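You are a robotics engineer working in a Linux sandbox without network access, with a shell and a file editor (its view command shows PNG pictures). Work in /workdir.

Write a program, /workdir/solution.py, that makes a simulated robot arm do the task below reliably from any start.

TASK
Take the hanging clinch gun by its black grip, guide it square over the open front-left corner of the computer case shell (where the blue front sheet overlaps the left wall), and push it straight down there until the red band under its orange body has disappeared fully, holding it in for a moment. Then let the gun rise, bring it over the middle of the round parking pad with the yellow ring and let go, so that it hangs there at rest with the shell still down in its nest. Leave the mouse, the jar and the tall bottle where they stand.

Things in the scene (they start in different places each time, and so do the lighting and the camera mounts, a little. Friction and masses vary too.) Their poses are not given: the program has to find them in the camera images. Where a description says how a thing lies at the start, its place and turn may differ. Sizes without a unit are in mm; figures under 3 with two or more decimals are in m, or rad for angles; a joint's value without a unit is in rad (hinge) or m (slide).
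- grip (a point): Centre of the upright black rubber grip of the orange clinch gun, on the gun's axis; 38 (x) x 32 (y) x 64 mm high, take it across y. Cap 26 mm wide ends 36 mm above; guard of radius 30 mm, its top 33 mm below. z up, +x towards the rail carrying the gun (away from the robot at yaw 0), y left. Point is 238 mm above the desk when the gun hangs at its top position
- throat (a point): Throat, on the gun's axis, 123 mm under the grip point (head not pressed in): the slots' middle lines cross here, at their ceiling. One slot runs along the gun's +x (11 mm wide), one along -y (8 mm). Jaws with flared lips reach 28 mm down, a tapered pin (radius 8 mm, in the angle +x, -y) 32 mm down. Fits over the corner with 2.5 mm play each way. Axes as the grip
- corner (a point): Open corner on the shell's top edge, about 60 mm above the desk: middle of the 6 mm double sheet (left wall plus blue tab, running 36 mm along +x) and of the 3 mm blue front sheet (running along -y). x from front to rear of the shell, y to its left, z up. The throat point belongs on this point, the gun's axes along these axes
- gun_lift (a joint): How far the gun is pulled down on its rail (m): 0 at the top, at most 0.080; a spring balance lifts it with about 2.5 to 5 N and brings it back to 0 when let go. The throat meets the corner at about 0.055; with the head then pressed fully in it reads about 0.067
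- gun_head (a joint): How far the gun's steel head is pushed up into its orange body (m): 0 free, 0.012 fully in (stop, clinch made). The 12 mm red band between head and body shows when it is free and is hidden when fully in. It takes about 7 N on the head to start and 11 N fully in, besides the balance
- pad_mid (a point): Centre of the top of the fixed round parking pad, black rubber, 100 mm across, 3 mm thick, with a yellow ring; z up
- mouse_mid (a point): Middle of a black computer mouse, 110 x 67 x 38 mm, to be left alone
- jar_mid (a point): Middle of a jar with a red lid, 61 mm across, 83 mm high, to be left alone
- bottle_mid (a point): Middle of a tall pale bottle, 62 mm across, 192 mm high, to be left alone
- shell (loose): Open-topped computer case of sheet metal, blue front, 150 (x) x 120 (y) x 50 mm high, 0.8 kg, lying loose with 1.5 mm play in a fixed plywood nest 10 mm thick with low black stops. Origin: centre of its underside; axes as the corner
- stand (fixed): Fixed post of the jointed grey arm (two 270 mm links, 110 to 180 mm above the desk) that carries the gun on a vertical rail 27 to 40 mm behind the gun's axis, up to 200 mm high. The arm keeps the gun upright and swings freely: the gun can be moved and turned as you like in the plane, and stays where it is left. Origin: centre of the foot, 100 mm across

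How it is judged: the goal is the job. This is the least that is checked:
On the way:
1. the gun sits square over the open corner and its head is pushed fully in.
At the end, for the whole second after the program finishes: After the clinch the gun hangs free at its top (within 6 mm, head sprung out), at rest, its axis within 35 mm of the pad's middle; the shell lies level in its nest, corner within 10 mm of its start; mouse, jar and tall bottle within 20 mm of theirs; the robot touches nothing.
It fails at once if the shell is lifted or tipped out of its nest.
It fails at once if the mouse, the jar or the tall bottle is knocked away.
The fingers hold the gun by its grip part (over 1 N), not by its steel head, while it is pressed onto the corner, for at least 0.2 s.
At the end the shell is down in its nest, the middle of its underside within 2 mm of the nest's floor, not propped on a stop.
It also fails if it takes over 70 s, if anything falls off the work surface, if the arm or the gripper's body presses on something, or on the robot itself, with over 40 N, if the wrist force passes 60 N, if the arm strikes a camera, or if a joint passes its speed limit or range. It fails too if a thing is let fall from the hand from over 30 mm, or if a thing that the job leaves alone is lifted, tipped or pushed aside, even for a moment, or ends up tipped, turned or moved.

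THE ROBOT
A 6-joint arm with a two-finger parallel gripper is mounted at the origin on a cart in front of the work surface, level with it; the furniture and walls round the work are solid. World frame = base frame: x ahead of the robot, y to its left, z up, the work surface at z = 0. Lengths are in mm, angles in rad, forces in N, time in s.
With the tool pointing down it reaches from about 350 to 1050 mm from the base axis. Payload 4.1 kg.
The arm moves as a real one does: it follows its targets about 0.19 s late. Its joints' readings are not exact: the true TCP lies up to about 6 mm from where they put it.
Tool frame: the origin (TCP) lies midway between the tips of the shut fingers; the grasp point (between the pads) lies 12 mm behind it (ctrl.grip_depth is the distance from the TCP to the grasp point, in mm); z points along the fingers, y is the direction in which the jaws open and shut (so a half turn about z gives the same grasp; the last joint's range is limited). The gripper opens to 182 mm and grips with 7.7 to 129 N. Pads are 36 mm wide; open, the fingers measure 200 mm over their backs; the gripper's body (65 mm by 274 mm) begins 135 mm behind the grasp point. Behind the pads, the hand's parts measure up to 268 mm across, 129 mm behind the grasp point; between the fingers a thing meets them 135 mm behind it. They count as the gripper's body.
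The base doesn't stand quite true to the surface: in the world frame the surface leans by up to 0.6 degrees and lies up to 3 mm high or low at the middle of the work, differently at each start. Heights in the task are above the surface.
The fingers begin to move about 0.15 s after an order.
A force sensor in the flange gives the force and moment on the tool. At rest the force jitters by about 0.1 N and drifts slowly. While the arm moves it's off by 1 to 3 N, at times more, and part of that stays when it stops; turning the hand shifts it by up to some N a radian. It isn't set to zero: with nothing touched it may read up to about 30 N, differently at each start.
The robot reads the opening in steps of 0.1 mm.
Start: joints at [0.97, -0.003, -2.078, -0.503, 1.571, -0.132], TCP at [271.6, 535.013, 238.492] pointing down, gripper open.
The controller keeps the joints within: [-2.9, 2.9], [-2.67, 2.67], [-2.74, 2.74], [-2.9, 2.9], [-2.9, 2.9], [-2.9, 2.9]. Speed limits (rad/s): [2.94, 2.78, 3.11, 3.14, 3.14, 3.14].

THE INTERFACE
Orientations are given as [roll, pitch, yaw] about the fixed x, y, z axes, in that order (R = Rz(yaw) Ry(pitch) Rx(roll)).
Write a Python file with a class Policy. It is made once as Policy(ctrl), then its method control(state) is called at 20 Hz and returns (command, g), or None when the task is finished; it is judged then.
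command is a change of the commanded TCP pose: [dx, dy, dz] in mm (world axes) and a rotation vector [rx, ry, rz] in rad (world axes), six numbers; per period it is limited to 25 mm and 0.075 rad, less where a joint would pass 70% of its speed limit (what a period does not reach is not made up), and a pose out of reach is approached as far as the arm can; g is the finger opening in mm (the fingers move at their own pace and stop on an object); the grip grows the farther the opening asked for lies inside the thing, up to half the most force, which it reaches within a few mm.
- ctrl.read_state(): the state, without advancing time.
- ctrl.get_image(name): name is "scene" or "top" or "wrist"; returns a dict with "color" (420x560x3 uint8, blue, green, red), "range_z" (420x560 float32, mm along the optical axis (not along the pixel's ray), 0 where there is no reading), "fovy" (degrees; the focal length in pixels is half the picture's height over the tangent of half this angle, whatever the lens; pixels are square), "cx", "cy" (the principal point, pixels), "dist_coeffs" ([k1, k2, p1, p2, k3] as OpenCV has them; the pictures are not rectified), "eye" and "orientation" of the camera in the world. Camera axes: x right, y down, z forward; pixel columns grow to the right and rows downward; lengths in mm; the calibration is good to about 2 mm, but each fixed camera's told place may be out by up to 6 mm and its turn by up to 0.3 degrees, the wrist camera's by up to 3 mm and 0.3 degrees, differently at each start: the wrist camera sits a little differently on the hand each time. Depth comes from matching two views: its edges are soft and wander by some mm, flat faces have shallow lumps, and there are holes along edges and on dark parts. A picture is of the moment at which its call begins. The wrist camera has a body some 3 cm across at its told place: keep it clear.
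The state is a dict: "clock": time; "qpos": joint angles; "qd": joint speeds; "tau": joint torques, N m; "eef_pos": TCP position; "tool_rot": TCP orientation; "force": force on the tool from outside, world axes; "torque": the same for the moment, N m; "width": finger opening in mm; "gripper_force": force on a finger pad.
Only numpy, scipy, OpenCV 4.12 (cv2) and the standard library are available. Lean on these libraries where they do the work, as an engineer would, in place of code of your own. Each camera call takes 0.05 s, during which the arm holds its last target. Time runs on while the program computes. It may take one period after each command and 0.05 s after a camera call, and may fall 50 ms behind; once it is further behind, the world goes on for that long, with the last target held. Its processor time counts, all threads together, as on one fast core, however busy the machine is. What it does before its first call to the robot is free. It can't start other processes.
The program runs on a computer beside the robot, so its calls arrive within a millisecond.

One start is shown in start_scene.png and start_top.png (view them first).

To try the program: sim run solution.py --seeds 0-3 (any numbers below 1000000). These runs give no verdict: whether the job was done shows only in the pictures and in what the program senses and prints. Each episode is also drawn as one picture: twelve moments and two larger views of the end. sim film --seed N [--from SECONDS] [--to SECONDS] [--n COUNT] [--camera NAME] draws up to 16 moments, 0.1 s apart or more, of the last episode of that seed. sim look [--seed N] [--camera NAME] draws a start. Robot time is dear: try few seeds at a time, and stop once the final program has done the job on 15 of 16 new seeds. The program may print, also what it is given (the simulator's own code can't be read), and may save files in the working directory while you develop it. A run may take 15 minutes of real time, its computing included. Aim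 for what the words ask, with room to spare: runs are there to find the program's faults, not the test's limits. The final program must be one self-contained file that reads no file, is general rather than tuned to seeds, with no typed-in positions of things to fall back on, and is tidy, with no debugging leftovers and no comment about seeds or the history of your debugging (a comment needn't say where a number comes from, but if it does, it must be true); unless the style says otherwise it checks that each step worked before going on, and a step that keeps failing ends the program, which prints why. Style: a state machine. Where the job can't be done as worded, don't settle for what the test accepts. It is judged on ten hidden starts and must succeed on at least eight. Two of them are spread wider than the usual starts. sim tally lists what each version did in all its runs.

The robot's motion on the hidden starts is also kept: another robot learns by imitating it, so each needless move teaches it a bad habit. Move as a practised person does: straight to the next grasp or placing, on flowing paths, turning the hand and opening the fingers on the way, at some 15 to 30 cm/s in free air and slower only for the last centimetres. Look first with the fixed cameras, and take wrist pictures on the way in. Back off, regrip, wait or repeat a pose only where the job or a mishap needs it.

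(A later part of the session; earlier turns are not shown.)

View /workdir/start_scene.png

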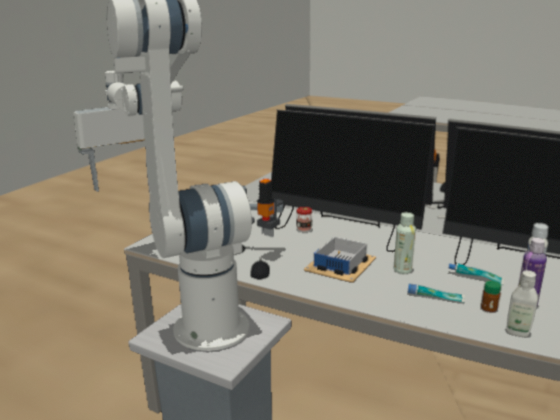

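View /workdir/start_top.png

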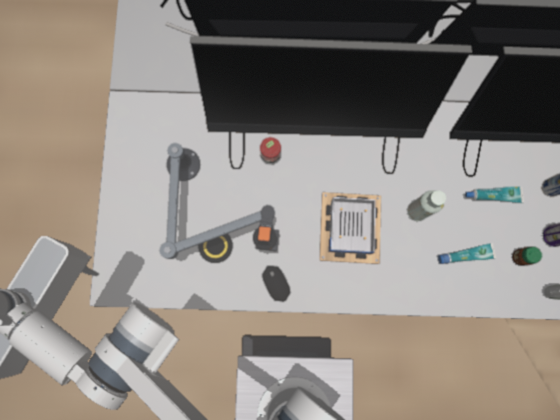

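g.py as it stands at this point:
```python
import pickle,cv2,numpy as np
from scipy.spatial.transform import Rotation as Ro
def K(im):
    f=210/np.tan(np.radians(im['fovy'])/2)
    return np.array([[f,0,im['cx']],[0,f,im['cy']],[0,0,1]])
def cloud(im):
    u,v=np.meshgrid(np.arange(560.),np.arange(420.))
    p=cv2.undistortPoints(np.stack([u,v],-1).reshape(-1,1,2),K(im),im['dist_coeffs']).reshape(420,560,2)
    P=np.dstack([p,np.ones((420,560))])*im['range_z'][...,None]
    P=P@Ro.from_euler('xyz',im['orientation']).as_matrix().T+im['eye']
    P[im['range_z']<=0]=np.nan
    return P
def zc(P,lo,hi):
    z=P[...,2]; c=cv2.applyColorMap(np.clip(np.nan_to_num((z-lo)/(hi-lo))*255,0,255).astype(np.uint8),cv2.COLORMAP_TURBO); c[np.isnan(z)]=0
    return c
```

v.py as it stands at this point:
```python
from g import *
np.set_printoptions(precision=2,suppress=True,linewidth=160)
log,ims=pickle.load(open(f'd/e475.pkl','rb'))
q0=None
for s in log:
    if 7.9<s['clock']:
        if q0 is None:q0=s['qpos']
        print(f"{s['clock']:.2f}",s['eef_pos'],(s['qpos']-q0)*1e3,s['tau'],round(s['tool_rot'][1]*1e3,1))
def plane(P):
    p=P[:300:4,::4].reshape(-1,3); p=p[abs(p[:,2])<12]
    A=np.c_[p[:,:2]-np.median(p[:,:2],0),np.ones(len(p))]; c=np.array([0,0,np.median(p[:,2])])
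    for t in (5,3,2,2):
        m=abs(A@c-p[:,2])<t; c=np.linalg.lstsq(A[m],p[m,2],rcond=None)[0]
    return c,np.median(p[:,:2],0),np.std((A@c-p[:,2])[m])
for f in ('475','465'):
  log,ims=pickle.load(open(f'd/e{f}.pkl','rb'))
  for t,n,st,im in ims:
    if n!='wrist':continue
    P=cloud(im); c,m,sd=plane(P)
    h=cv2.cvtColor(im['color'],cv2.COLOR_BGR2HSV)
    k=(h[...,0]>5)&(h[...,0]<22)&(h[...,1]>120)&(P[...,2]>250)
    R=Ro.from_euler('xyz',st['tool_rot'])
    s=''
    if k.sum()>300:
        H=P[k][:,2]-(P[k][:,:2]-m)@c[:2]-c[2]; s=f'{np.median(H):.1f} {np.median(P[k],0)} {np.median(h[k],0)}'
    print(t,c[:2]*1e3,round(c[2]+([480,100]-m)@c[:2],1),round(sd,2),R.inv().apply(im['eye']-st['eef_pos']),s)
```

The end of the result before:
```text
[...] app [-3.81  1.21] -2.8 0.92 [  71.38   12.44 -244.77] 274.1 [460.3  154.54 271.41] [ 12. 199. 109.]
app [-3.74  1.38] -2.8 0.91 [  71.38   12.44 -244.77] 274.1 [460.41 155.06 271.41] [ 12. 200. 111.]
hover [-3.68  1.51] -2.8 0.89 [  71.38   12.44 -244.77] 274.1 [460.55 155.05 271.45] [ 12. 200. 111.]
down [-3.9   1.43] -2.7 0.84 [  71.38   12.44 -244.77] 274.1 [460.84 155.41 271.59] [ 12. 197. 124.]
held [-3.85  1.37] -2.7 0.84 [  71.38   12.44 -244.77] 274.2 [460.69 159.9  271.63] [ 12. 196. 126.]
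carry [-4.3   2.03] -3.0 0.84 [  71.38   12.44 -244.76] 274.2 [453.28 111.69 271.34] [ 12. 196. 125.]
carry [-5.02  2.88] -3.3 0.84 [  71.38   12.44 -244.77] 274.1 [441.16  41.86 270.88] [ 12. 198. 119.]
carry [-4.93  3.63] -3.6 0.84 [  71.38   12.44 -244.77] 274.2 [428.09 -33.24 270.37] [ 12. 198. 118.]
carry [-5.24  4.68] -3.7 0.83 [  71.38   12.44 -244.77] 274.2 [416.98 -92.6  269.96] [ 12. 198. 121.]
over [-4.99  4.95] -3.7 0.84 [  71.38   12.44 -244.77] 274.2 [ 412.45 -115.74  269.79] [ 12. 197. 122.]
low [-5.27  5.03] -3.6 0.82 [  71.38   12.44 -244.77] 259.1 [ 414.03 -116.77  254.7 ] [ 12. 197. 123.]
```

```bash
cd /workdir; cat > view.py <<'E'
import numpy as np, cv2
from scipy.spatial.transform import Rotation
def rot2(a):
    return np.array([[np.cos(a), -np.sin(a)], [np.sin(a), np.cos(a)]])
class View:
    def __init__(self, image):
        self.color, self.depth, self.eye = image["color"], image["range_z"], np.asarray(image["eye"], float)
        focal = self.depth.shape[0] / 2 / np.tan(np.radians(image["fovy"]) / 2)
        self.K = np.array([[focal, 0, image["cx"]], [0, focal, image["cy"]], [0, 0, 1]])
        self.dist = np.asarray(image["dist_coeffs"], float)
        self.R = Rotation.from_euler("xyz", image["orientation"]).as_matrix()
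        self.level=np.eye(3); self.z0=0
        v,u=np.mgrid[0:420:6,0:560:6].reshape(2,-1)
        p=self.points(u,v); p=p[(abs(p[:,2])<20)&(self.depth[v,u]>0)]
        A=np.c_[p[:,:2]-self.eye[:2],np.ones(len(p))]; c=np.array([0,0,np.median(p[:,2])])
        for t in (6,4,2.5,2):
            m=abs(A@c-p[:,2])<t; c=np.linalg.lstsq(A[m],p[m,2],rcond=None)[0]
        L=Rotation.from_rotvec([-c[1],c[0],0]).as_matrix()
        self.R=L@self.R; self.eye=self.eye-[0,0,c[2]]
    def rays(self,u,v):
        n=cv2.undistortPoints(np.c_[u,v].astype(float)[:,None],self.K,self.dist)[:,0]
        return np.c_[n,np.ones(len(n))]@self.R.T
    def points(self,u,v): return self.eye+self.rays(u,v)*self.depth[v,u][:,None]
    def at(self,u,v,z):
        r=self.rays(u,v); return self.eye[:2]+r[:,:2]*((z-self.eye[2])/r[:,2:])
    def pixels(self,p):
        c=(p-self.eye)@self.R; n=c[...,:2]/c[...,2:]
        n=n*(1+self.dist[0]*(n**2).sum(-1,keepdims=True))
        return (n*self.K[0,0]+self.K[:2,2]).astype(np.float32)
    def plan(self,c,yaw,z,xs,ys):
        g=np.stack(np.meshgrid(xs,ys,indexing='ij'),-1)@rot2(yaw).T+c
        return cv2.remap(self.color,self.pixels(np.dstack([g,np.full(g.shape[:2],z)])),None,cv2.INTER_CUBIC)
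E
cat > v.py <<'E'
from g import *
from view import *
np.set_printoptions(precision=2,suppress=True,linewidth=160)
def edges(prof,xs,th):
    g=np.gradient(prof); a=abs(g); o=[]
    for i in range(2,len(g)-2):
        if a[i]>th and a[i]>=a[i-1] and a[i]>a[i+1]: o.append(f'{xs[i]:.1f}({g[i]:+.0f})')
    return ' '.join(o)
for f,idx in (('475',(11,13,14)),('465',(11,13,14))):
  log,ims=pickle.load(open(f'd/e{f}.pkl','rb'))
  W=[i for i in ims if i[1]=='wrist']
  for i in (3,4,6,7,8,13):
    V=View(W[i][3]); c=V.color.astype(int)
    m=((c[...,2]-c[...,0]>45)&(c[...,2]>1.35*c[...,1])&(V.depth<330)).astype(np.uint8)
    ct=max(cv2.findContours(m,0,1)[0],key=len)[:,0]
    print(f,i,np.round(np.r_[tuple(np.atleast_1d(x) for x in cv2.minAreaRect(V.at(ct[:,0],ct[:,1],274).astype(np.float32)))],2))
  for i in idx:
    V=View(W[i][3]); c=V.color.astype(int)
    c0=np.array([552.6,-90.2] if f=='475' else [489,-180.7]); best=None
    xs=np.arange(-90,90.01,.25); ys=np.arange(-75,75.01,.25)
    a0=.058 if f=='475' else -.048
    a=max(a0+np.arange(-.04,.04,.002),key=lambda a:np.diff(V.plan(c0,a,13,xs[280:480:4],ys[160:440])[...,1].astype(float).mean(0)).var())
    F=V.plan(c0,a,13,xs,ys)[...,1].astype(float); T=V.plan(c0,a,60,xs,ys).astype(float)
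    print(f,i,'yaw',a)
    print(' floor y',edges(F[320:440].mean(0),ys,3))
    pr=F[320:440].mean(0); d=(pr<0.45*np.percentile(pr,80))&(abs(ys)<36)&(ys<20)
    print(' floor x',edges(F[:,d].mean(1),xs,3))
    print(' rim y rear',edges(T[520:620,:,1].mean(0),ys,3))
    print(' rim y front',edges((T[80:180,:,0]-T[80:180,:,2]).mean(0),ys,2.5))
    print(' rim x',edges(T[:,140:300,1].mean(1),xs,2))
    print(' rim x blue',edges((T[:,140:300,0]-T[:,140:300,2]).mean(1),xs,2))
E
python3 v.py
```

```text
475 3 [483.97 167.84  31.74  25.98   7.77]
475 4 [484.48 167.23  31.41  25.49   8.68]
475 6 [484.53 167.38  31.94  25.71   7.17]
475 7 [483.95 167.33  31.74  25.67   7.61]
475 8 [485.42 176.14  31.84  25.54   2.55]
475 13 [484.95 -30.58  31.24  25.37   3.47]
475 11 yaw 0.054000000000000034
 floor y -66.8(+9) -65.5(-4) -57.5(+8) -41.2(-18) -37.5(+14) -29.2(-16) -25.5(+13) -17.2(-15) -13.5(+15) -5.2(-15) -1.5(+15) 6.5(-14) 10.5(+16) 18.5(-15) 22.5(+17) 40.0(-4) 43.8(-14) 51.0(-5) 64.2(+9) 65.8(+7)
 floor x -82.5(-8) -81.8(-5) -75.8(-3) -72.8(-5) -65.0(+17) -18.0(-15) 52.2(+14) 72.5(-7) 79.5(-5) 87.8(+14)
 rim y rear -66.2(-17) -49.0(+5) -40.2(+9) -33.0(-4) -29.5(+4) -26.2(-7) -22.2(+5) -15.2(-6) -11.2(+4) -4.2(-6) -1.0(+4) 6.5(-5) 9.8(+5) 17.2(-5) 20.8(+4) 28.0(-4) 31.5(+4) 33.0(+5) 50.5(-14) 56.8(-4) 68.8(+9) 70.0(+4) 71.2(+4)
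 rim y front -72.0(-9) -69.0(+11) 50.8(+12) 53.5(-10) 59.0(-7)
 rim x -82.8(-8) -80.8(+5) -74.0(-10) -66.5(+2) -65.2(-6) -58.2(+19) -24.2(-3) -17.5(+3) -16.0(-5) 46.8(+4) 48.8(-2) 64.5(-4) 65.8(-8) 71.5(-5) 79.0(+17) 82.0(-16) 83.0(+3) 87.5(+14)
 rim x blue -82.0(-7) -74.0(+5) -67.8(+12) -65.0(-9) -58.0(-6) 81.8(-3) 87.2(-7)
475 13 yaw 0.054000000000000034
 floor y -67.0(+7) -57.2(+7) -41.2(-14) -37.5(+18) -29.5(-15) -25.2(+16) -17.5(-16) -13.2(+17) -5.5(-17) -1.5(+19) 6.5(-18) 10.8(+16) 18.5(-17) 22.5(+21) 43.5(-5) 44.5(-7)
 floor x -82.8(-7) -76.0(-3) -72.5(-5) -65.2(+15) -18.2(-15) 51.8(+18) 72.5(-9) 79.2(-6) 88.0(+13)
 rim y rear -71.5(-17) -68.8(+14) -66.2(-17) -55.0(+4) -46.2(+9) -35.5(+3) -32.2(-5) -28.8(+4) -28.2(+4) -21.2(-4) -17.8(+4) -10.5(-4) -7.0(+4) 0.0(-4) 3.5(+5) 10.8(-5) 14.5(+4) 21.5(-5) 25.2(+5) 26.8(+5) 47.0(-7) 48.0(+6) 50.2(-11) 51.0(-12) 62.8(+10) 64.8(+5) 71.2(-3) 72.5(-8) 73.8(+12)
 rim y front -69.0(+7)
 rim x -83.2(-4) -81.0(+4) -75.0(-8) -68.2(-2) -65.5(-5) -60.5(-2) -59.0(+16) -16.8(-4) 46.2(+4) 47.5(-2) 64.5(-8) 65.8(-4) 70.8(-6) 78.8(+15) 81.5(-10) 87.0(+13)
 rim x blue -82.8(-8) -75.0(+4) -74.5(+4) -68.0(+14) -65.5(-8) -58.8(-4) 81.5(-5) 87.0(-6)
475 14 yaw 0.05200000000000003
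 floor y -66.8(+7) -57.2(+7) -41.2(-16) -37.2(+17) -29.2(-15) -25.2(+17) -17.2(-16) -13.2(+18) -5.2(-17) -1.2(+18) 6.8(-18) 10.8(+19) 18.8(-18) 22.8(+18) 42.8(-7) 43.8(-5)
 floor x -87.5(+3) -83.2(-8) -73.0(-5) -65.8(+15) -18.8(-15) 51.5(+15) 72.0(-8) 79.0(-7) 88.0(+16)
 rim y rear -71.0(-19) -68.8(+15) -66.2(-18) -54.2(+5) -45.8(+9) -35.8(+3) -31.8(-4) -28.0(+4) -21.2(-3) -20.8(-3) -17.5(+4) -10.2(-4) -6.8(+4) 0.5(-5) 4.0(+5) 11.0(-4) 15.0(+4) 21.8(-4) 25.5(+4) 27.2(+5) 47.5(-6) 48.2(+5) 50.5(-12) 51.0(-13) 59.0(+3) 63.0(+12) 64.2(+4) 71.2(-4) 72.5(-10) 73.8(+14)
 rim y front -69.0(+7)
 rim x -83.0(-5) -81.0(+5) -74.5(-9) -65.8(-5) -60.2(-2) -59.0(+18) -16.8(-5) 45.8(+5) 64.2(-7) 70.2(-5) 78.5(+18) 79.8(+2) 80.8(-13) 86.2(+13)
 rim x blue -82.5(-8) -74.5(+4) -68.2(+14) -65.5(-7) -59.0(-4) 81.2(-4) 86.2(-6)
465 3 [461.77 153.6   26.94  29.79  76.61]
465 4 [460.79 154.12  25.84  32.04  78.22]
465 6 [460.66 154.74  25.76  31.68  78.1 ]
465 7 [460.8  155.2   25.75  32.16  78.15]
465 8 [460.51 159.64  25.75  32.23  81.03]
465 13 [ 412.49 -116.66   25.77   32.21   82.33]
465 11 yaw -0.05599999999999997
 floor y -66.2(+8) -40.0(-18) -37.0(+16) -27.8(-17) -25.0(+15) -15.8(-16) -13.0(+14) -3.8(-16) -1.2(+16) 8.5(-15) 10.8(+16) 20.2(-15) 22.8(+9) 39.8(+7) 43.0(-10) 64.5(+6)
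 floor x -80.5(+11) -35.0(+12) -33.2(-19) 36.8(+22) 63.8(-13) 64.2(-13) 70.5(+19) 73.5(-14) 81.0(+7) 81.8(+8)
 rim y rear -71.8(-6) -68.0(+8) -65.0(-9) -46.0(+6) 35.0(-5) 49.0(+9) 52.0(-8) 71.2(+6)
 rim y front 52.2(+6) 61.5(-10)
 rim x -89.0(-11) -88.2(-15) -80.0(-2) -71.5(+12) -30.5(+12) -29.2(-4) 33.8(+5) 35.5(-2) 58.2(-18) 64.2(+22) 65.8(+4) 67.0(-28) 74.5(+17) 81.8(-5) 83.0(+10)
 rim x blue -89.0(+3) -88.0(+5) -82.8(+9) -80.0(-3) -71.8(-5) -31.0(+3) 36.0(-3) 41.8(+2) 66.8(-4) 74.2(-7) 82.2(+9)
465 13 yaw -0.05599999999999997
 floor y -65.0(+11) -39.5(-15) -35.8(+21) -27.5(-16) -23.8(+21) -15.5(-16) -11.8(+21) -3.5(-19) 0.2(+23) 8.5(-20) 12.5(+27) 20.5(-20) 24.2(+19) 50.0(+5)
 floor x -80.2(+12) -41.0(+11) -32.8(-20) 37.2(+21) 64.0(-14) 71.8(+19) 75.0(-14) 82.0(+12)
 rim y rear -70.0(-5) -67.0(+13) -64.5(-16) -53.5(+7) 27.2(-11) 50.2(+17) 52.2(-12) 64.5(+12)
 rim y front -70.0(+4) -67.5(+3)
 rim x -88.8(-7) -80.0(-3) -72.5(+13) -37.0(+4) -29.8(-5) -25.0(-2) 3.2(+3) 5.0(+5) 6.0(+4) 33.0(+7) 57.8(-17) 64.2(+20) 67.2(-18) 68.5(+3) 72.2(-2) 73.5(+16) 80.0(-3) 80.8(-5) 82.0(+8)
 rim x blue -88.8(+3) -88.0(+3) -82.5(+11) -80.0(-3) -72.5(-5) 35.2(-2) 67.2(-5) 73.5(-7) 81.2(+11)
465 14 yaw -0.05399999999999997
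 floor y -65.0(+12) -39.2(-16) -35.8(+20) -27.2(-16) -23.5(+21) -15.5(-16) -11.5(+21) -3.5(-19) 0.5(+24) 8.8(-20) 11.2(-3) 12.5(+26) 20.8(-21) 24.5(+24) 25.8(-4) 50.5(+3)
 floor x -80.2(+13) -39.2(+7) -32.5(-17) 37.2(+22) 64.5(-16) 71.8(+18) 75.2(-14) 82.0(+12)
 rim y rear -69.8(-6) -67.0(+14) -64.5(-18) -63.2(+3) -53.0(+8) 27.5(-7) 48.8(-3) 49.8(+16) 51.0(+9) 52.2(-17) 64.5(+10) 71.5(-4) 72.5(+4)
 rim y front -69.2(+4)
 rim x -88.0(-9) -80.2(-3) -72.0(+13) -34.5(+5) -29.8(-4) 3.5(+2) 5.0(+3) 8.0(+8) 33.0(+6) 34.8(-2) 57.5(-18) 62.8(-3) 64.0(+23) 67.2(-15) 72.2(-3) 73.2(+19) 79.5(-3) 80.5(-6) 81.5(+10)
 rim x blue -88.0(+4) -83.0(+11) -80.2(-3) -72.0(-5) 35.0(-2) 67.2(-5) 73.2(-9) 81.0(+11)
```

```bash
cd /workdir; cat > v.py <<'E'
from g import *
from view import *
np.set_printoptions(precision=1,suppress=True,linewidth=200)
o=[]
for f in ('475','465'):
  log,ims=pickle.load(open(f'd/e{f}.pkl','rb'))
  W=[i for i in ims if i[1]=='wrist']
  V=View(W[13][3]); c0,a=((484.95,-30.58),3.47) if f=='475' else ((412.49,-116.66),-7.67)
  v,u=np.nonzero(V.depth>0); p=V.points(u,v); q=(p[:,:2]-c0)@rot2(np.radians(a))
  print('   ',np.arange(30,-56,-5))
  for x in range(90,-10,-5):
    print(x,[int(np.median(p[m,2])) if (m:=(abs(q[:,0]-x)<2.5)&(abs(q[:,1]-y)<2.5)&(p[:,2]>70)).sum()>8 else 0 for y in range(30,-56,-5)])
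D=[pickle.load(open(f'd/s{k}.pkl','rb')) for k in range(8)]
for d in D:
    V=View(d['top']); h=cv2.cvtColor(V.color,cv2.COLOR_BGR2HSV)
    v,u=np.nonzero((h[...,0]>20)&(h[...,0]<40)&(h[...,1]>110)&(h[...,2]>110)); p=V.at(u,v,3); m=(p[:,1]>140)&(p[:,0]>300)&(p[:,0]<650)&(p[:,1]<400)
    A=np.c_[2*p[m],np.ones(m.sum())]; s=np.linalg.lstsq(A,(p[m]**2).sum(1),rcond=None)[0]
    print(m.sum(),s[:2],np.sqrt(s[2]+s[:2]@s[:2]),np.median(h[v,u][m],0), V.eye-d['top']['eye'])
E
python3 v.py
```

```text
    [ 30  25  20  15  10   5   0  -5 -10 -15 -20 -25 -30 -35 -40 -45 -50 -55]
90 [0, 0, 0, 0, 0, 0, 150, 0, 0, 0, 0, 0, 0, 0, 0, 0, 0, 0]
85 [0, 0, 0, 0, 0, 179, 179, 179, 0, 0, 0, 0, 0, 0, 0, 0, 0, 0]
80 [0, 0, 0, 172, 180, 180, 180, 180, 179, 173, 0, 0, 0, 0, 0, 0, 0, 0]
75 [151, 158, 163, 180, 180, 180, 180, 180, 180, 179, 0, 0, 0, 0, 0, 0, 0, 0]
70 [165, 165, 166, 180, 180, 180, 180, 180, 180, 180, 174, 0, 0, 0, 0, 0, 0, 0]
65 [165, 165, 166, 180, 180, 180, 180, 180, 180, 180, 165, 0, 0, 0, 0, 0, 0, 0]
60 [165, 165, 165, 178, 180, 180, 180, 180, 180, 179, 0, 0, 0, 0, 0, 0, 0, 0]
55 [165, 165, 164, 174, 179, 180, 180, 180, 179, 172, 0, 0, 0, 0, 0, 0, 0, 0]
50 [163, 157, 0, 176, 178, 179, 179, 179, 179, 175, 0, 0, 0, 0, 0, 0, 0, 0]
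45 [0, 0, 0, 174, 179, 179, 179, 179, 179, 174, 0, 0, 0, 0, 0, 0, 0, 0]
40 [0, 0, 0, 177, 180, 180, 180, 180, 180, 177, 0, 0, 0, 0, 0, 0, 0, 0]
35 [0, 0, 139, 198, 199, 199, 199, 199, 199, 197, 0, 0, 0, 0, 0, 0, 0, 0]
30 [0, 0, 171, 190, 196, 198, 199, 198, 196, 178, 137, 137, 137, 127, 0, 0, 0, 0]
25 [397, 396, 403, 392, 204, 204, 204, 204, 393, 390, 394, 393, 390, 393, 400, 399, 404, 401]
20 [394, 401, 404, 405, 404, 404, 405, 405, 405, 404, 405, 404, 404, 405, 405, 404, 404, 403]
15 [368, 369, 367, 246, 264, 265, 265, 266, 261, 245, 365, 366, 367, 368, 368, 369, 369, 368]
10 [335, 319, 313, 278, 273, 273, 273, 273, 273, 266, 301, 312, 139, 137, 0, 0, 348, 0]
5 [300, 215, 328, 290, 273, 273, 273, 273, 273, 290, 310, 205, 172, 135, 0, 0, 0, 0]
0 [204, 0, 320, 289, 272, 273, 273, 273, 273, 278, 315, 215, 198, 133, 0, 0, 0, 0]
-5 [0, 0, 313, 290, 273, 273, 273, 273, 273, 279, 308, 0, 188, 134, 0, 0, 0, 0]
    [ 30  25  20  15  10   5   0  -5 -10 -15 -20 -25 -30 -35 -40 -45 -50 -55]
90 [0, 0, 0, 0, 0, 0, 0, 0, 0, 0, 0, 0, 0, 0, 0, 0, 0, 0]
85 [0, 0, 0, 0, 167, 179, 180, 179, 156, 0, 0, 0, 0, 0, 0, 0, 0, 0]
80 [157, 150, 161, 173, 180, 180, 180, 180, 180, 176, 0, 0, 0, 0, 0, 0, 0, 0]
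75 [165, 165, 166, 180, 180, 180, 180, 180, 180, 179, 0, 0, 0, 0, 0, 0, 0, 0]
70 [166, 166, 167, 180, 180, 180, 180, 180, 180, 180, 144, 0, 0, 0, 0, 0, 0, 0]
65 [165, 165, 166, 180, 180, 180, 180, 180, 180, 179, 0, 0, 0, 0, 0, 0, 0, 0]
60 [165, 165, 165, 179, 180, 180, 180, 180, 180, 179, 0, 0, 0, 0, 0, 0, 0, 0]
55 [163, 160, 0, 178, 180, 180, 180, 180, 180, 178, 0, 0, 0, 0, 0, 0, 0, 0]
50 [0, 0, 0, 177, 179, 179, 179, 179, 179, 173, 0, 0, 0, 0, 0, 0, 0, 0]
45 [0, 0, 0, 178, 179, 179, 179, 179, 179, 174, 0, 0, 0, 0, 0, 0, 0, 0]
40 [0, 0, 0, 185, 185, 183, 185, 192, 401, 407, 406, 407, 407, 406, 407, 407, 405, 399]
35 [406, 407, 407, 406, 406, 407, 406, 406, 407, 406, 401, 373, 372, 372, 372, 372, 372, 372]
30 [372, 371, 372, 377, 198, 199, 200, 199, 197, 368, 367, 139, 138, 137, 356, 0, 349, 0]
25 [355, 360, 367, 203, 204, 204, 205, 205, 203, 289, 310, 320, 139, 134, 0, 0, 0, 0]
20 [329, 321, 298, 205, 231, 233, 228, 237, 239, 291, 161, 240, 139, 132, 0, 0, 0, 0]
15 [283, 208, 312, 253, 267, 270, 270, 270, 267, 273, 311, 139, 139, 131, 0, 0, 0, 0]
10 [0, 0, 310, 268, 274, 274, 274, 274, 274, 296, 312, 139, 139, 135, 0, 0, 0, 0]
5 [0, 0, 309, 278, 274, 274, 274, 274, 274, 299, 311, 0, 140, 136, 0, 0, 0, 0]
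0 [0, 0, 309, 287, 274, 274, 274, 274, 274, 268, 0, 0, 0, 138, 0, 0, 0, 0]
-5 [0, 0, 0, 278, 274, 274, 274, 274, 274, 267, 0, 0, 0, 0, 0, 0, 0, 0]
256 [396.1 239.5] 30.80054787588995 [ 25. 144. 182.] [0.  0.  2.4]
153 [489.4 248.7] 30.95940653711592 [ 24. 144. 180.] [ 0.   0.  -6.9]
254 [414.9 219.8] 30.98517351282854 [ 23. 132. 190.] [0.  0.  2.4]
264 [422.2 215.3] 30.888983182634103 [ 25. 140. 188.] [ 0.   0.  -0.7]
79 [466.6 223.1] 27.721773297430786 [ 31. 128. 164.] [0.  0.  7.3]
31 [441.3 259.3] 30.46911980122051 [ 30. 112. 161.] [ 0.   0.  -6.2]
140 [499.4 275.2] 30.830974823106406 [ 31.  136.  153.5] [ 0.   0.  -1.8]
213 [384.8 300. ] 30.72871524717599 [ 30. 132. 151.] [ 0.  0. -1.]
```

```bash
cd /workdir; cat > probe3.py <<'E'
import numpy as np, pickle
from scipy.spatial.transform import Rotation as Ro
class Policy:
    def __init__(s, ctrl):
        s.c=ctrl; s.g=s.run(); s.log=[]; s.tag=''
    def control(s, st):
        s.st=st; r=next(s.g,None)
        if r is None: pickle.dump(s.log,open('d/fr.pkl','wb')); return None
        s.log.append((s.tag,st,r)); return r,40
    def run(s):
        # free air beside the desk, same radius and height as the press
        p=np.array([271.6,535.013,238.492]); tgt=np.array([60,470,170.])
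        for i in range(30): yield np.r_[(tgt-p)*(np.cos(i/30*np.pi)-np.cos((i+1)/30*np.pi))/2,0,0,0]
        for i in range(10): yield np.zeros(6)
        for v,n in ((30,20),(10,30),(4,40)):
            for sg in (-1,1):
                s.tag=f'{v*sg}'
                for i in range(n): yield np.array([0,0,sg*v*.05,0,0,0])
                for i in range(10): yield np.zeros(6)
        s.tag='step'
        for sg in (-1,-1,1,1):
            yield np.array([0,0,sg*6,0,0,0])
            for i in range(14): yield np.zeros(6)
E
sim run probe3.py --seeds 3; cat > v.py <<'E'
from g import *
np.set_printoptions(precision=1,suppress=True,linewidth=200)
L=pickle.load(open('d/fr.pkl','rb'))
c=np.array([271.6,535.013,238.492]); q0=L[39][1]['qpos']; print(q0.round(3).tolist())
for i,(t,s,r) in enumerate(L):
    if t and (i%2==0 or t=='step'): 
        e=s['eef_pos']-c; print(t,f"{s['clock']:.2f} cz={c[2]:.1f} er={e[:2]@c[:2]/np.hypot(*c[:2]):.1f} ez={e[2]:.1f}",(s['qpos']-q0)[1:4]*1e3,s['tau'][1:4])
    c=c+r[:3]
E
python3 v.py
```

```text
seed 3: ran (18.3 s)
  peaks (forces smoothed over 0.04 s; joint_speed as a share of its limit): {'wrist_N': 1.25, 'joint_speed': 0.12}
seed 3 drawn, picture: /workdir/pics/film_11_3.png
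1 run
[1.276, -0.201, -2.443, -0.671, 1.571, 0.176]
-30 2.00 cz=170.0 er=0.2 ez=0.1 [-0.1 -0.1 -0. ] [-38.9   7.9 -12.3]
-30 2.10 cz=167.0 er=0.2 ez=3.1 [-0.1 -0.5 -0.7] [-28.4   6.5 -12.6]
-30 2.20 cz=164.0 er=0.8 ez=6.2 [-0.1 -2.3 -5.9] [  8.5   5.9 -12.5]
-30 2.30 cz=161.0 er=1.1 ez=8.2 [  2.1  -5.7 -14.5] [ 21.4   6.2 -12.3]
-30 2.40 cz=158.0 er=0.7 ez=7.6 [  9.7  -9.8 -24.3] [ 12.4   6.7 -12.5]
-30 2.50 cz=155.0 er=0.2 ez=6.3 [ 18.8 -14.  -34.7] [  7.5   6.9 -12.6]
-30 2.60 cz=152.0 er=0.0 ez=5.7 [ 27.1 -18.  -45.6] [  7.2   6.6 -12.6]
-30 2.70 cz=149.0 er=0.0 ez=5.5 [ 34.7 -21.9 -56.7] [  8.    6.3 -12.5]
-30 2.80 cz=146.0 er=0.0 ez=5.4 [ 42.  -25.8 -67.8] [  8.4   6.1 -12.5]
-30 2.90 cz=143.0 er=0.0 ez=5.4 [ 49.3 -29.6 -79. ] [  8.4   6.  -12.5]
-30 3.00 cz=140.0 er=0.0 ez=5.4 [ 56.8 -33.5 -90.2] [  8.3   5.8 -12.5]
-30 3.10 cz=140.0 er=-0.1 ez=2.4 [  64.1  -37.1 -100.8] [  1.3   6.9 -12.3]
-30 3.20 cz=140.0 er=-0.4 ez=0.4 [  68.7  -39.4 -106.6] [ -1.3   7.4 -12.4]
-30 3.30 cz=140.0 er=-0.2 ez=0.0 [  70.1  -40.  -109.2] [  2.9   6.5 -12.3]
-30 3.40 cz=140.0 er=0.1 ez=0.2 [  70.1  -40.  -110.2] [  4.5   5.9 -12.2]
30 3.50 cz=140.0 er=0.1 ez=0.2 [  70.1  -40.1 -110.5] [  5.    6.  -12.3]
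30 3.60 cz=143.0 er=0.1 ez=-2.8 [  70.1  -40.1 -110.6] [ -7.7   8.5 -10.3]
30 3.70 cz=146.0 er=0.1 ez=-5.8 [  70.1  -40.1 -110.6] [-49.   18.3  -1. ]
30 3.80 cz=149.0 er=-1.9 ez=-9.0 [  66.6  -40.1 -102.2] [-54.6  33.7  -0.6]
30 3.90 cz=152.0 er=-4.3 ez=-10.8 [ 58.  -39.9 -89.3] [-45.2  50.   -0.9]
30 4.00 cz=155.0 er=-3.4 ez=-9.3 [ 48.5 -34.7 -77. ] [-40.8  46.1  -0.6]
30 4.10 cz=158.0 er=-1.4 ez=-7.0 [ 39.9 -27.4 -65.2] [-40.   43.1  -0.4]
30 4.20 cz=161.0 er=-0.5 ez=-6.0 [ 32.3 -21.8 -53.5] [-40.8  43.9  -0.5]
30 4.30 cz=164.0 er=-0.3 ez=-5.8 [ 25.2 -17.2 -42. ] [-41.3  44.8  -0.5]
30 4.40 cz=167.0 er=-0.2 ez=-5.7 [ 18.4 -12.8 -30.8] [-41.3  45.1  -0.5]
30 4.50 cz=170.0 er=-0.1 ez=-5.6 [ 11.6  -8.4 -19.8] [-41.   45.3  -0.5]
30 4.60 cz=170.0 er=0.1 ez=-2.5 [ 5.1 -4.3 -9.6] [-35.   44.   -0.8]
30 4.70 cz=170.0 er=0.4 ez=-0.4 [ 1.1 -1.6 -4. ] [-32.9  43.3  -0.7]
30 4.80 cz=170.0 er=0.2 ez=-0.1 [-0.  -0.9 -1.5] [-36.6  44.5  -0.8]
30 4.90 cz=170.0 er=-0.1 ez=-0.2 [-0.1 -0.8 -0.5] [-38.   45.1  -0.8]
-10 5.00 cz=170.0 er=-0.1 ez=-0.3 [-0.1 -0.8 -0.2] [-38.6  45.   -0.8]
-10 5.10 cz=169.0 er=-0.1 ez=0.8 [-0.1 -0.7 -0.2] [-35.5  44.2  -1.4]
-10 5.20 cz=168.0 er=-0.1 ez=1.8 [-0.1 -0.7 -0.2] [-23.9  40.6  -4.2]
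-10 5.30 cz=167.0 er=-0.1 ez=2.8 [-0.1 -0.7 -0.2] [-6.6 35.  -9.2]
-10 5.40 cz=166.0 er=0.2 ez=4.0 [-0.  -0.7 -1.2] [ 13.6  27.6 -13.1]
-10 5.50 cz=165.0 er=1.9 ez=5.4 [ 2.1 -0.7 -7.5] [ 12.2  18.2 -12.2]
-10 5.60 cz=164.0 er=2.9 ez=5.7 [  6.   -0.7 -12.5] [  7.5   7.  -12.4]
-10 5.70 cz=163.0 er=3.1 ez=5.3 [  9.7  -1.9 -17.3] [  6.6   4.5 -12.2]
-10 5.80 cz=162.0 er=1.6 ez=3.6 [ 12.7  -5.9 -21.2] [  6.6   7.9 -12.5]
-10 5.90 cz=161.0 er=0.7 ez=2.6 [ 15.3  -9.  -25.2] [  7.    8.  -12.4]
-10 6.00 cz=160.0 er=0.4 ez=2.2 [ 17.7 -11.1 -29.2] [  7.3   7.3 -12.4]
-10 6.10 cz=159.0 er=0.2 ez=2.1 [ 20.  -12.7 -33. ] [  7.4   7.1 -12.4]
-10 6.20 cz=158.0 er=0.2 ez=2.0 [ 22.3 -14.3 -36.7] [  7.3   7.  -12.4]
-10 6.30 cz=157.0 er=0.1 ez=1.9 [ 24.6 -15.8 -40.4] [  7.3   7.  -12.4]
-10 6.40 cz=156.0 er=0.0 ez=1.9 [ 26.9 -17.2 -44.1] [  7.2   6.9 -12.4]
-10 6.50 cz=155.0 er=0.0 ez=1.8 [ 29.3 -18.6 -47.8] [  7.2   6.9 -12.4]
-10 6.60 cz=155.0 er=-0.0 ez=0.8 [ 31.5 -19.9 -51.3] [  5.    7.3 -12.3]
-10 6.70 cz=155.0 er=-0.1 ez=0.1 [ 33.  -20.7 -53.2] [  4.3   7.4 -12.3]
-10 6.80 cz=155.0 er=-0.1 ez=0.0 [ 33.4 -21.  -54. ] [  5.5   7.1 -12.3]
-10 6.90 cz=155.0 er=0.0 ez=0.1 [ 33.4 -21.  -54.4] [  6.    6.9 -12.3]
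10 7.00 cz=155.0 er=0.0 ez=0.1 [ 33.4 -21.  -54.5] [  6.2   6.9 -12.3]
10 7.10 cz=156.0 er=0.0 ez=-0.9 [ 33.4 -21.  -54.5] [  2.3   7.8 -11.6]
10 7.20 cz=157.0 er=0.0 ez=-1.9 [ 33.4 -21.  -54.5] [-10.8  11.3  -8.6]
10 7.30 cz=158.0 er=0.0 ez=-2.9 [ 33.4 -21.  -54.5] [-30.1  16.7  -3.5]
10 7.40 cz=159.0 er=-0.4 ez=-4.2 [ 33.2 -21.  -52.9] [-47.4  23.9  -0.4]
10 7.50 cz=160.0 er=-1.9 ez=-5.2 [ 30.4 -21.  -46.7] [-43.8  33.   -0.8]
10 7.60 cz=161.0 er=-2.8 ez=-5.4 [ 26.2 -21.  -41.7] [-39.5  43.9  -0.7]
10 7.70 cz=162.0 er=-3.2 ez=-5.2 [ 22.5 -20.  -36.9] [-39.1  47.7  -0.9]
10 7.80 cz=163.0 er=-1.7 ez=-3.7 [ 19.6 -16.2 -32.9] [-39.3  44.2  -0.6]
10 7.90 cz=164.0 er=-0.7 ez=-2.6 [ 17.  -13.  -28.9] [-39.5  43.8  -0.6]
10 8.00 cz=165.0 er=-0.4 ez=-2.2 [ 14.7 -10.9 -25. ] [-39.8  44.5  -0.7]
10 8.10 cz=166.0 er=-0.3 ez=-2.1 [ 12.4  -9.2 -21.2] [-39.9  44.8  -0.7]
10 8.20 cz=167.0 er=-0.2 ez=-2.0 [ 10.2  -7.6 -17.5] [-39.8  44.9  -0.7]
10 8.30 cz=168.0 er=-0.1 ez=-1.9 [  7.9  -6.1 -13.8] [-39.7  44.9  -0.7]
10 8.40 cz=169.0 er=-0.0 ez=-1.9 [  5.7  -4.6 -10.2] [-39.7  45.   -0.7]
10 8.50 cz=170.0 er=-0.0 ez=-1.8 [ 3.6 -3.1 -6.6] [-39.6  45.1  -0.7]
10 8.60 cz=170.0 er=0.0 ez=-0.8 [ 1.4 -1.7 -3.2] [-37.6  44.6  -0.8]
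10 8.70 cz=170.0 er=0.1 ez=-0.1 [ 0.1 -0.9 -1.3] [-36.9  44.4  -0.7]
10 8.80 cz=170.0 er=0.1 ez=-0.0 [-0.3 -0.6 -0.5] [-38.1  44.8  -0.8]
10 8.90 cz=170.0 er=-0.0 ez=-0.1 [-0.3 -0.6 -0.2] [-38.6  45.   -0.8]
-4 9.00 cz=170.0 er=-0.0 ez=-0.1 [-0.3 -0.6 -0.1] [-38.7  45.   -0.8]
-4 9.10 cz=169.6 er=-0.0 ez=0.3 [-0.3 -0.6 -0.1] [-37.4  44.6  -1. ]
-4 9.20 cz=169.2 er=-0.0 ez=0.7 [-0.3 -0.6 -0.1] [-32.8  43.2  -2.2]
-4 9.30 cz=168.8 er=-0.0 ez=1.1 [-0.3 -0.6 -0.1] [-25.8  41.   -4.2]
-4 9.40 cz=168.4 er=-0.0 ez=1.5 [-0.3 -0.6 -0.1] [-16.7  38.   -6.9]
-4 9.50 cz=168.0 er=-0.0 ez=1.9 [-0.3 -0.6 -0.1] [ -5.4  34.2 -10.4]
-4 9.60 cz=167.6 er=0.1 ez=2.4 [-0.3 -0.6 -0.5] [  8.1  29.7 -13. ]
-4 9.70 cz=167.2 er=1.2 ez=3.4 [ 0.3 -0.6 -4.4] [ 11.7  24.5 -12.2]
-4 9.80 cz=166.8 er=1.7 ez=3.3 [ 2.5 -0.6 -6.9] [  7.5  18.5 -12.3]
-4 9.90 cz=166.4 er=2.0 ez=3.2 [ 4.7 -0.6 -9.1] [  6.1  11.8 -12.3]
-4 10.00 cz=166.0 er=2.4 ez=3.3 [  6.3  -0.6 -11. ] [  6.4   4.3 -12.3]
-4 10.10 cz=165.6 er=2.0 ez=2.7 [  7.4  -2.1 -12.9] [  7.1   6.5 -12.3]
-4 10.20 cz=165.2 er=0.8 ez=1.6 [  8.4  -4.6 -14.3] [  7.    8.4 -12.4]
-4 10.30 cz=164.8 er=0.4 ez=1.1 [  9.4  -6.  -15.9] [  7.    7.9 -12.3]
-4 10.40 cz=164.4 er=0.2 ez=1.0 [ 10.3  -6.9 -17.5] [  7.1   7.5 -12.3]
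-4 10.50 cz=164.0 er=0.2 ez=0.9 [ 11.2  -7.6 -19. ] [  7.2   7.4 -12.3]
-4 10.60 cz=163.6 er=0.1 ez=0.8 [ 12.1  -8.3 -20.4] [  7.1   7.4 -12.3]
-4 10.70 cz=163.2 er=0.0 ez=0.8 [ 13.   -8.9 -21.9] [  7.1   7.4 -12.3]
-4 10.80 cz=162.8 er=0.0 ez=0.7 [ 13.9  -9.5 -23.3] [  7.1   7.4 -12.3]
-4 10.90 cz=162.4 er=0.0 ez=0.7 [ 14.8 -10.1 -24.8] [  7.1   7.3 -12.3]
-4 11.00 cz=162.0 er=0.0 ez=0.7 [ 15.7 -10.6 -26.3] [  7.    7.3 -12.3]
-4 11.10 cz=162.0 er=-0.0 ez=0.3 [ 16.5 -11.2 -27.6] [  6.2   7.5 -12.3]
-4 11.20 cz=162.0 er=-0.1 ez=0.1 [ 17.1 -11.5 -28.4] [  5.9   7.6 -12.3]
-4 11.30 cz=162.0 er=-0.0 ez=0.0 [ 17.3 -11.6 -28.7] [  6.4   7.4 -12.3]
-4 11.40 cz=162.0 er=0.0 ez=0.0 [ 17.2 -11.6 -28.8] [  6.6   7.3 -12.3]
4 11.50 cz=162.0 er=0.0 ez=0.0 [ 17.2 -11.6 -28.9] [  6.7   7.3 -12.3]
4 11.60 cz=162.4 er=0.0 ez=-0.4 [ 17.3 -11.6 -28.9] [  5.2   7.7 -12. ]
4 11.70 cz=162.8 er=0.0 ez=-0.8 [ 17.3 -11.6 -28.9] [  0.2   9.1 -10.8]
4 11.80 cz=163.2 er=0.0 ez=-1.2 [ 17.3 -11.6 -28.9] [-7.2 11.4 -8.8]
4 11.90 cz=163.6 er=0.0 ez=-1.6 [ 17.3 -11.6 -28.9] [-16.9  14.3  -6. ]
4 12.00 cz=164.0 er=0.0 ez=-2.0 [ 17.2 -11.6 -28.9] [-28.8  18.   -2.5]
4 12.10 cz=164.4 er=-0.1 ez=-2.5 [ 17.2 -11.6 -28.3] [-42.9  22.5  -0.1]
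4 12.20 cz=164.8 er=-1.2 ez=-3.3 [ 16.3 -11.6 -24.4] [-43.2  27.6  -0.8]
4 12.30 cz=165.2 er=-1.7 ez=-3.2 [ 14.  -11.6 -21.9] [-39.2  33.6  -0.7]
4 12.40 cz=165.6 er=-2.0 ez=-3.1 [ 11.8 -11.6 -19.7] [-38.2  40.2  -0.7]
4 12.50 cz=166.0 er=-2.4 ez=-3.2 [ 10.3 -11.6 -17.8] [-38.6  47.6  -0.7]
4 12.60 cz=166.4 er=-2.1 ez=-2.8 [  9.2 -10.3 -16. ] [-39.4  46.1  -0.8]
4 12.70 cz=166.8 er=-0.9 ez=-1.6 [  8.2  -7.7 -14.5] [-39.2  43.9  -0.7]
4 12.80 cz=167.2 er=-0.4 ez=-1.1 [  7.3  -6.2 -12.9] [-39.2  44.3  -0.7]
4 12.90 cz=167.6 er=-0.2 ez=-1.0 [  6.4  -5.4 -11.4] [-39.3  44.8  -0.7]
4 13.00 cz=168.0 er=-0.2 ez=-0.9 [ 5.5 -4.7 -9.9] [-39.3  44.9  -0.7]
4 13.10 cz=168.4 er=-0.1 ez=-0.8 [ 4.7 -4.  -8.4] [-39.3  44.9  -0.7]
4 13.20 cz=168.8 er=-0.1 ez=-0.8 [ 3.8 -3.3 -7. ] [-39.2  44.9  -0.7]
4 13.30 cz=169.2 er=-0.0 ez=-0.8 [ 2.9 -2.7 -5.5] [-39.2  45.   -0.7]
4 13.40 cz=169.6 er=-0.0 ez=-0.7 [ 2.  -2.2 -4.1] [-39.2  45.   -0.7]
4 13.50 cz=170.0 er=-0.0 ez=-0.7 [ 1.2 -1.6 -2.6] [-39.2  45.   -0.7]
4 13.60 cz=170.0 er=-0.0 ez=-0.3 [ 0.3 -1.  -1.3] [-38.4  44.8  -0.8]
4 13.70 cz=170.0 er=0.0 ez=-0.1 [-0.2 -0.7 -0.6] [-38.1  44.8  -0.8]
4 13.80 cz=170.0 er=0.0 ez=-0.0 [-0.4 -0.6 -0.3] [-38.6  44.9  -0.8]
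4 13.90 cz=170.0 er=-0.0 ez=-0.0 [-0.4 -0.6 -0.1] [-38.7  45.   -0.8]
step 14.00 cz=170.0 er=-0.0 ez=-0.0 [-0.4 -0.6 -0.1] [-38.8  45.   -0.8]
step 14.05 cz=164.0 er=-0.0 ez=6.0 [-0.4 -0.6 -0.1] [-32.7  43.5  -1.6]
step 14.10 cz=164.0 er=-0.0 ez=6.0 [-0.4 -0.6 -0.1] [ 1.3 34.2 -7.9]
step 14.15 cz=164.0 er=0.0 ez=5.9 [-0.2 -0.6 -0.3] [ 19.1  26.1 -13.7]
step 14.20 cz=164.0 er=1.2 ez=6.2 [ 1.2 -0.5 -4.5] [ 16.   19.4 -12.5]
step 14.25 cz=164.0 er=2.4 ez=6.3 [ 3.5 -0.5 -9.6] [  9.9  13.3 -12. ]
step 14.30 cz=164.0 er=3.1 ez=6.0 [  5.9  -0.6 -13.1] [  5.6   7.5 -12.2]
step 14.35 cz=164.0 er=3.6 ez=5.5 [  8.   -0.6 -15.4] [  3.6   3.2 -12.2]
step 14.40 cz=164.0 er=3.4 ez=4.7 [  9.5  -1.5 -17.2] [  3.7   4.8 -12.1]
step 14.45 cz=164.0 er=2.6 ez=3.5 [ 10.6  -3.2 -18.3] [  4.3   7.  -12.3]
step 14.50 cz=164.0 er=1.8 ez=2.4 [ 11.3  -4.8 -19.1] [  5.    8.4 -12.4]
step 14.55 cz=164.0 er=1.2 ez=1.6 [ 11.7  -6.1 -19.7] [  5.6   8.7 -12.4]
step 14.60 cz=164.0 er=0.8 ez=1.1 [ 12.   -7.  -20.1] [  6.    8.4 -12.4]
step 14.65 cz=164.0 er=0.6 ez=0.8 [ 12.2  -7.5 -20.5] [  6.4   8.  -12.3]
step 14.70 cz=164.0 er=0.4 ez=0.6 [ 12.3  -7.8 -20.8] [  6.6   7.7 -12.3]
step 14.75 cz=164.0 er=0.4 ez=0.5 [ 12.4  -8.  -21. ] [  6.7   7.6 -12.3]
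step 14.80 cz=158.0 er=0.3 ez=6.4 [ 12.5  -8.2 -21.2] [ 11.9   6.3 -12.7]
step 14.85 cz=158.0 er=0.7 ez=6.3 [ 13.4  -8.9 -24. ] [ 25.7   2.9 -12.8]
step 14.90 cz=158.0 er=1.0 ez=5.2 [ 16.2 -10.7 -29.7] [ 16.5   4.6 -12. ]
step 14.95 cz=158.0 er=0.5 ez=3.3 [ 19.8 -13.  -34.2] [  5.1   7.4 -12.2]
step 15.00 cz=158.0 er=-0.1 ez=1.4 [ 22.9 -14.9 -37.2] [ -0.7   9.1 -12.4]
step 15.05 cz=158.0 er=-0.5 ez=0.2 [ 25.1 -16.2 -39.4] [ -1.5   9.3 -12.5]
step 15.10 cz=158.0 er=-0.6 ez=-0.3 [ 26.2 -16.8 -40.9] [  0.5   8.6 -12.4]
step 15.15 cz=158.0 er=-0.4 ez=-0.3 [ 26.6 -16.9 -41.9] [  3.1   7.8 -12.3]
step 15.20 cz=158.0 er=-0.2 ez=-0.2 [ 26.6 -16.9 -42.6] [  3.9   7.5 -12.2]
step 15.25 cz=158.0 er=-0.1 ez=-0.1 [ 26.6 -16.9 -43. ] [  3.4   7.4 -12.2]
step 15.30 cz=158.0 er=-0.0 ez=-0.1 [ 26.6 -16.9 -43.2] [  3.    7.3 -12.3]
step 15.35 cz=158.0 er=-0.0 ez=-0.0 [ 26.6 -16.9 -43.3] [  2.6   7.2 -12.3]
step 15.40 cz=158.0 er=0.0 ez=-0.0 [ 26.6 -16.9 -43.4] [  2.3   7.1 -12.3]
step 15.45 cz=158.0 er=0.0 ez=-0.0 [ 26.6 -16.9 -43.4] [  2.1   7.  -12.3]
step 15.50 cz=158.0 er=0.0 ez=-0.0 [ 26.6 -17.  -43.4] [  1.8   6.9 -12.3]
step 15.55 cz=164.0 er=0.0 ez=-6.0 [ 26.6 -16.9 -43.4] [ -4.9   8.4 -11.4]
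step 15.60 cz=164.0 er=0.0 ez=-6.0 [ 26.6 -16.9 -43.5] [-40.4  17.3  -5.1]
step 15.65 cz=164.0 er=0.0 ez=-5.9 [ 26.2 -16.9 -43.1] [-53.4  25.1   0.6]
step 15.70 cz=164.0 er=-1.1 ez=-6.0 [ 24.3 -16.9 -38.8] [-47.6  31.6  -0.6]
step 15.75 cz=164.0 er=-2.2 ez=-5.9 [ 21.7 -17.  -33.8] [-40.9  37.4  -1. ]
step 15.80 cz=164.0 er=-2.9 ez=-5.5 [ 19.2 -16.9 -30.3] [-36.6  43.   -0.8]
step 15.85 cz=164.0 er=-3.4 ez=-5.0 [ 17.1 -16.9 -27.9] [-35.1  48.5  -0.8]
step 15.90 cz=164.0 er=-3.4 ez=-4.5 [ 15.6 -16.4 -26. ] [-35.7  47.9  -1. ]
step 15.95 cz=164.0 er=-2.8 ez=-3.5 [ 14.7 -14.9 -24.9] [-36.7  45.7  -0.8]
step 16.00 cz=164.0 er=-2.0 ez=-2.5 [ 14.1 -13.3 -24.2] [-37.6  44.   -0.7]
step 16.05 cz=164.0 er=-1.3 ez=-1.6 [ 13.7 -11.9 -23.6] [-38.2  43.4  -0.7]
step 16.10 cz=164.0 er=-0.8 ez=-1.1 [ 13.5 -11.  -23.1] [-38.6  43.5  -0.7]
step 16.15 cz=164.0 er=-0.6 ez=-0.8 [ 13.3 -10.4 -22.8] [-38.9  43.9  -0.7]
step 16.20 cz=164.0 er=-0.5 ez=-0.6 [ 13.2 -10.  -22.5] [-39.   44.3  -0.7]
step 16.25 cz=164.0 er=-0.4 ez=-0.5 [ 13.1  -9.8 -22.3] [-39.1  44.5  -0.8]
step 16.30 cz=170.0 er=-0.3 ez=-6.4 [ 13.   -9.6 -22. ] [-44.2  45.8  -0.3]
step 16.35 cz=170.0 er=-0.7 ez=-6.3 [ 12.2  -8.9 -19.3] [-57.6  49.3  -0.2]
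step 16.40 cz=170.0 er=-0.9 ez=-5.2 [  9.5  -7.1 -13.7] [-48.8  47.7  -1. ]
step 16.45 cz=170.0 er=-0.5 ez=-3.3 [ 6.1 -4.8 -9.2] [-37.7  44.7  -0.9]
step 16.50 cz=170.0 er=0.1 ez=-1.5 [ 3.  -2.8 -6.2] [-31.8  42.9  -0.6]
step 16.55 cz=170.0 er=0.5 ez=-0.2 [ 0.9 -1.5 -4.1] [-31.   42.6  -0.6]
step 16.60 cz=170.0 er=0.6 ez=0.3 [-0.2 -0.8 -2.6] [-32.9  43.3  -0.7]
step 16.65 cz=170.0 er=0.4 ez=0.4 [-0.6 -0.7 -1.6] [-35.4  44.2  -0.7]
step 16.70 cz=170.0 er=0.2 ez=0.2 [-0.6 -0.7 -0.9] [-36.1  44.4  -0.8]
step 16.75 cz=170.0 er=0.1 ez=0.1 [-0.6 -0.7 -0.5] [-35.6  44.5  -0.8]
step 16.80 cz=170.0 er=0.0 ez=0.1 [-0.6 -0.7 -0.3] [-35.2  44.6  -0.8]
step 16.85 cz=170.0 er=0.0 ez=0.1 [-0.6 -0.7 -0.2] [-34.8  44.7  -0.8]
step 16.90 cz=170.0 er=-0.0 ez=0.0 [-0.6 -0.7 -0.2] [-34.5  44.8  -0.8]
step 16.95 cz=170.0 er=-0.0 ez=0.0 [-0.6 -0.7 -0.1] [-34.2  44.9  -0.8]
```

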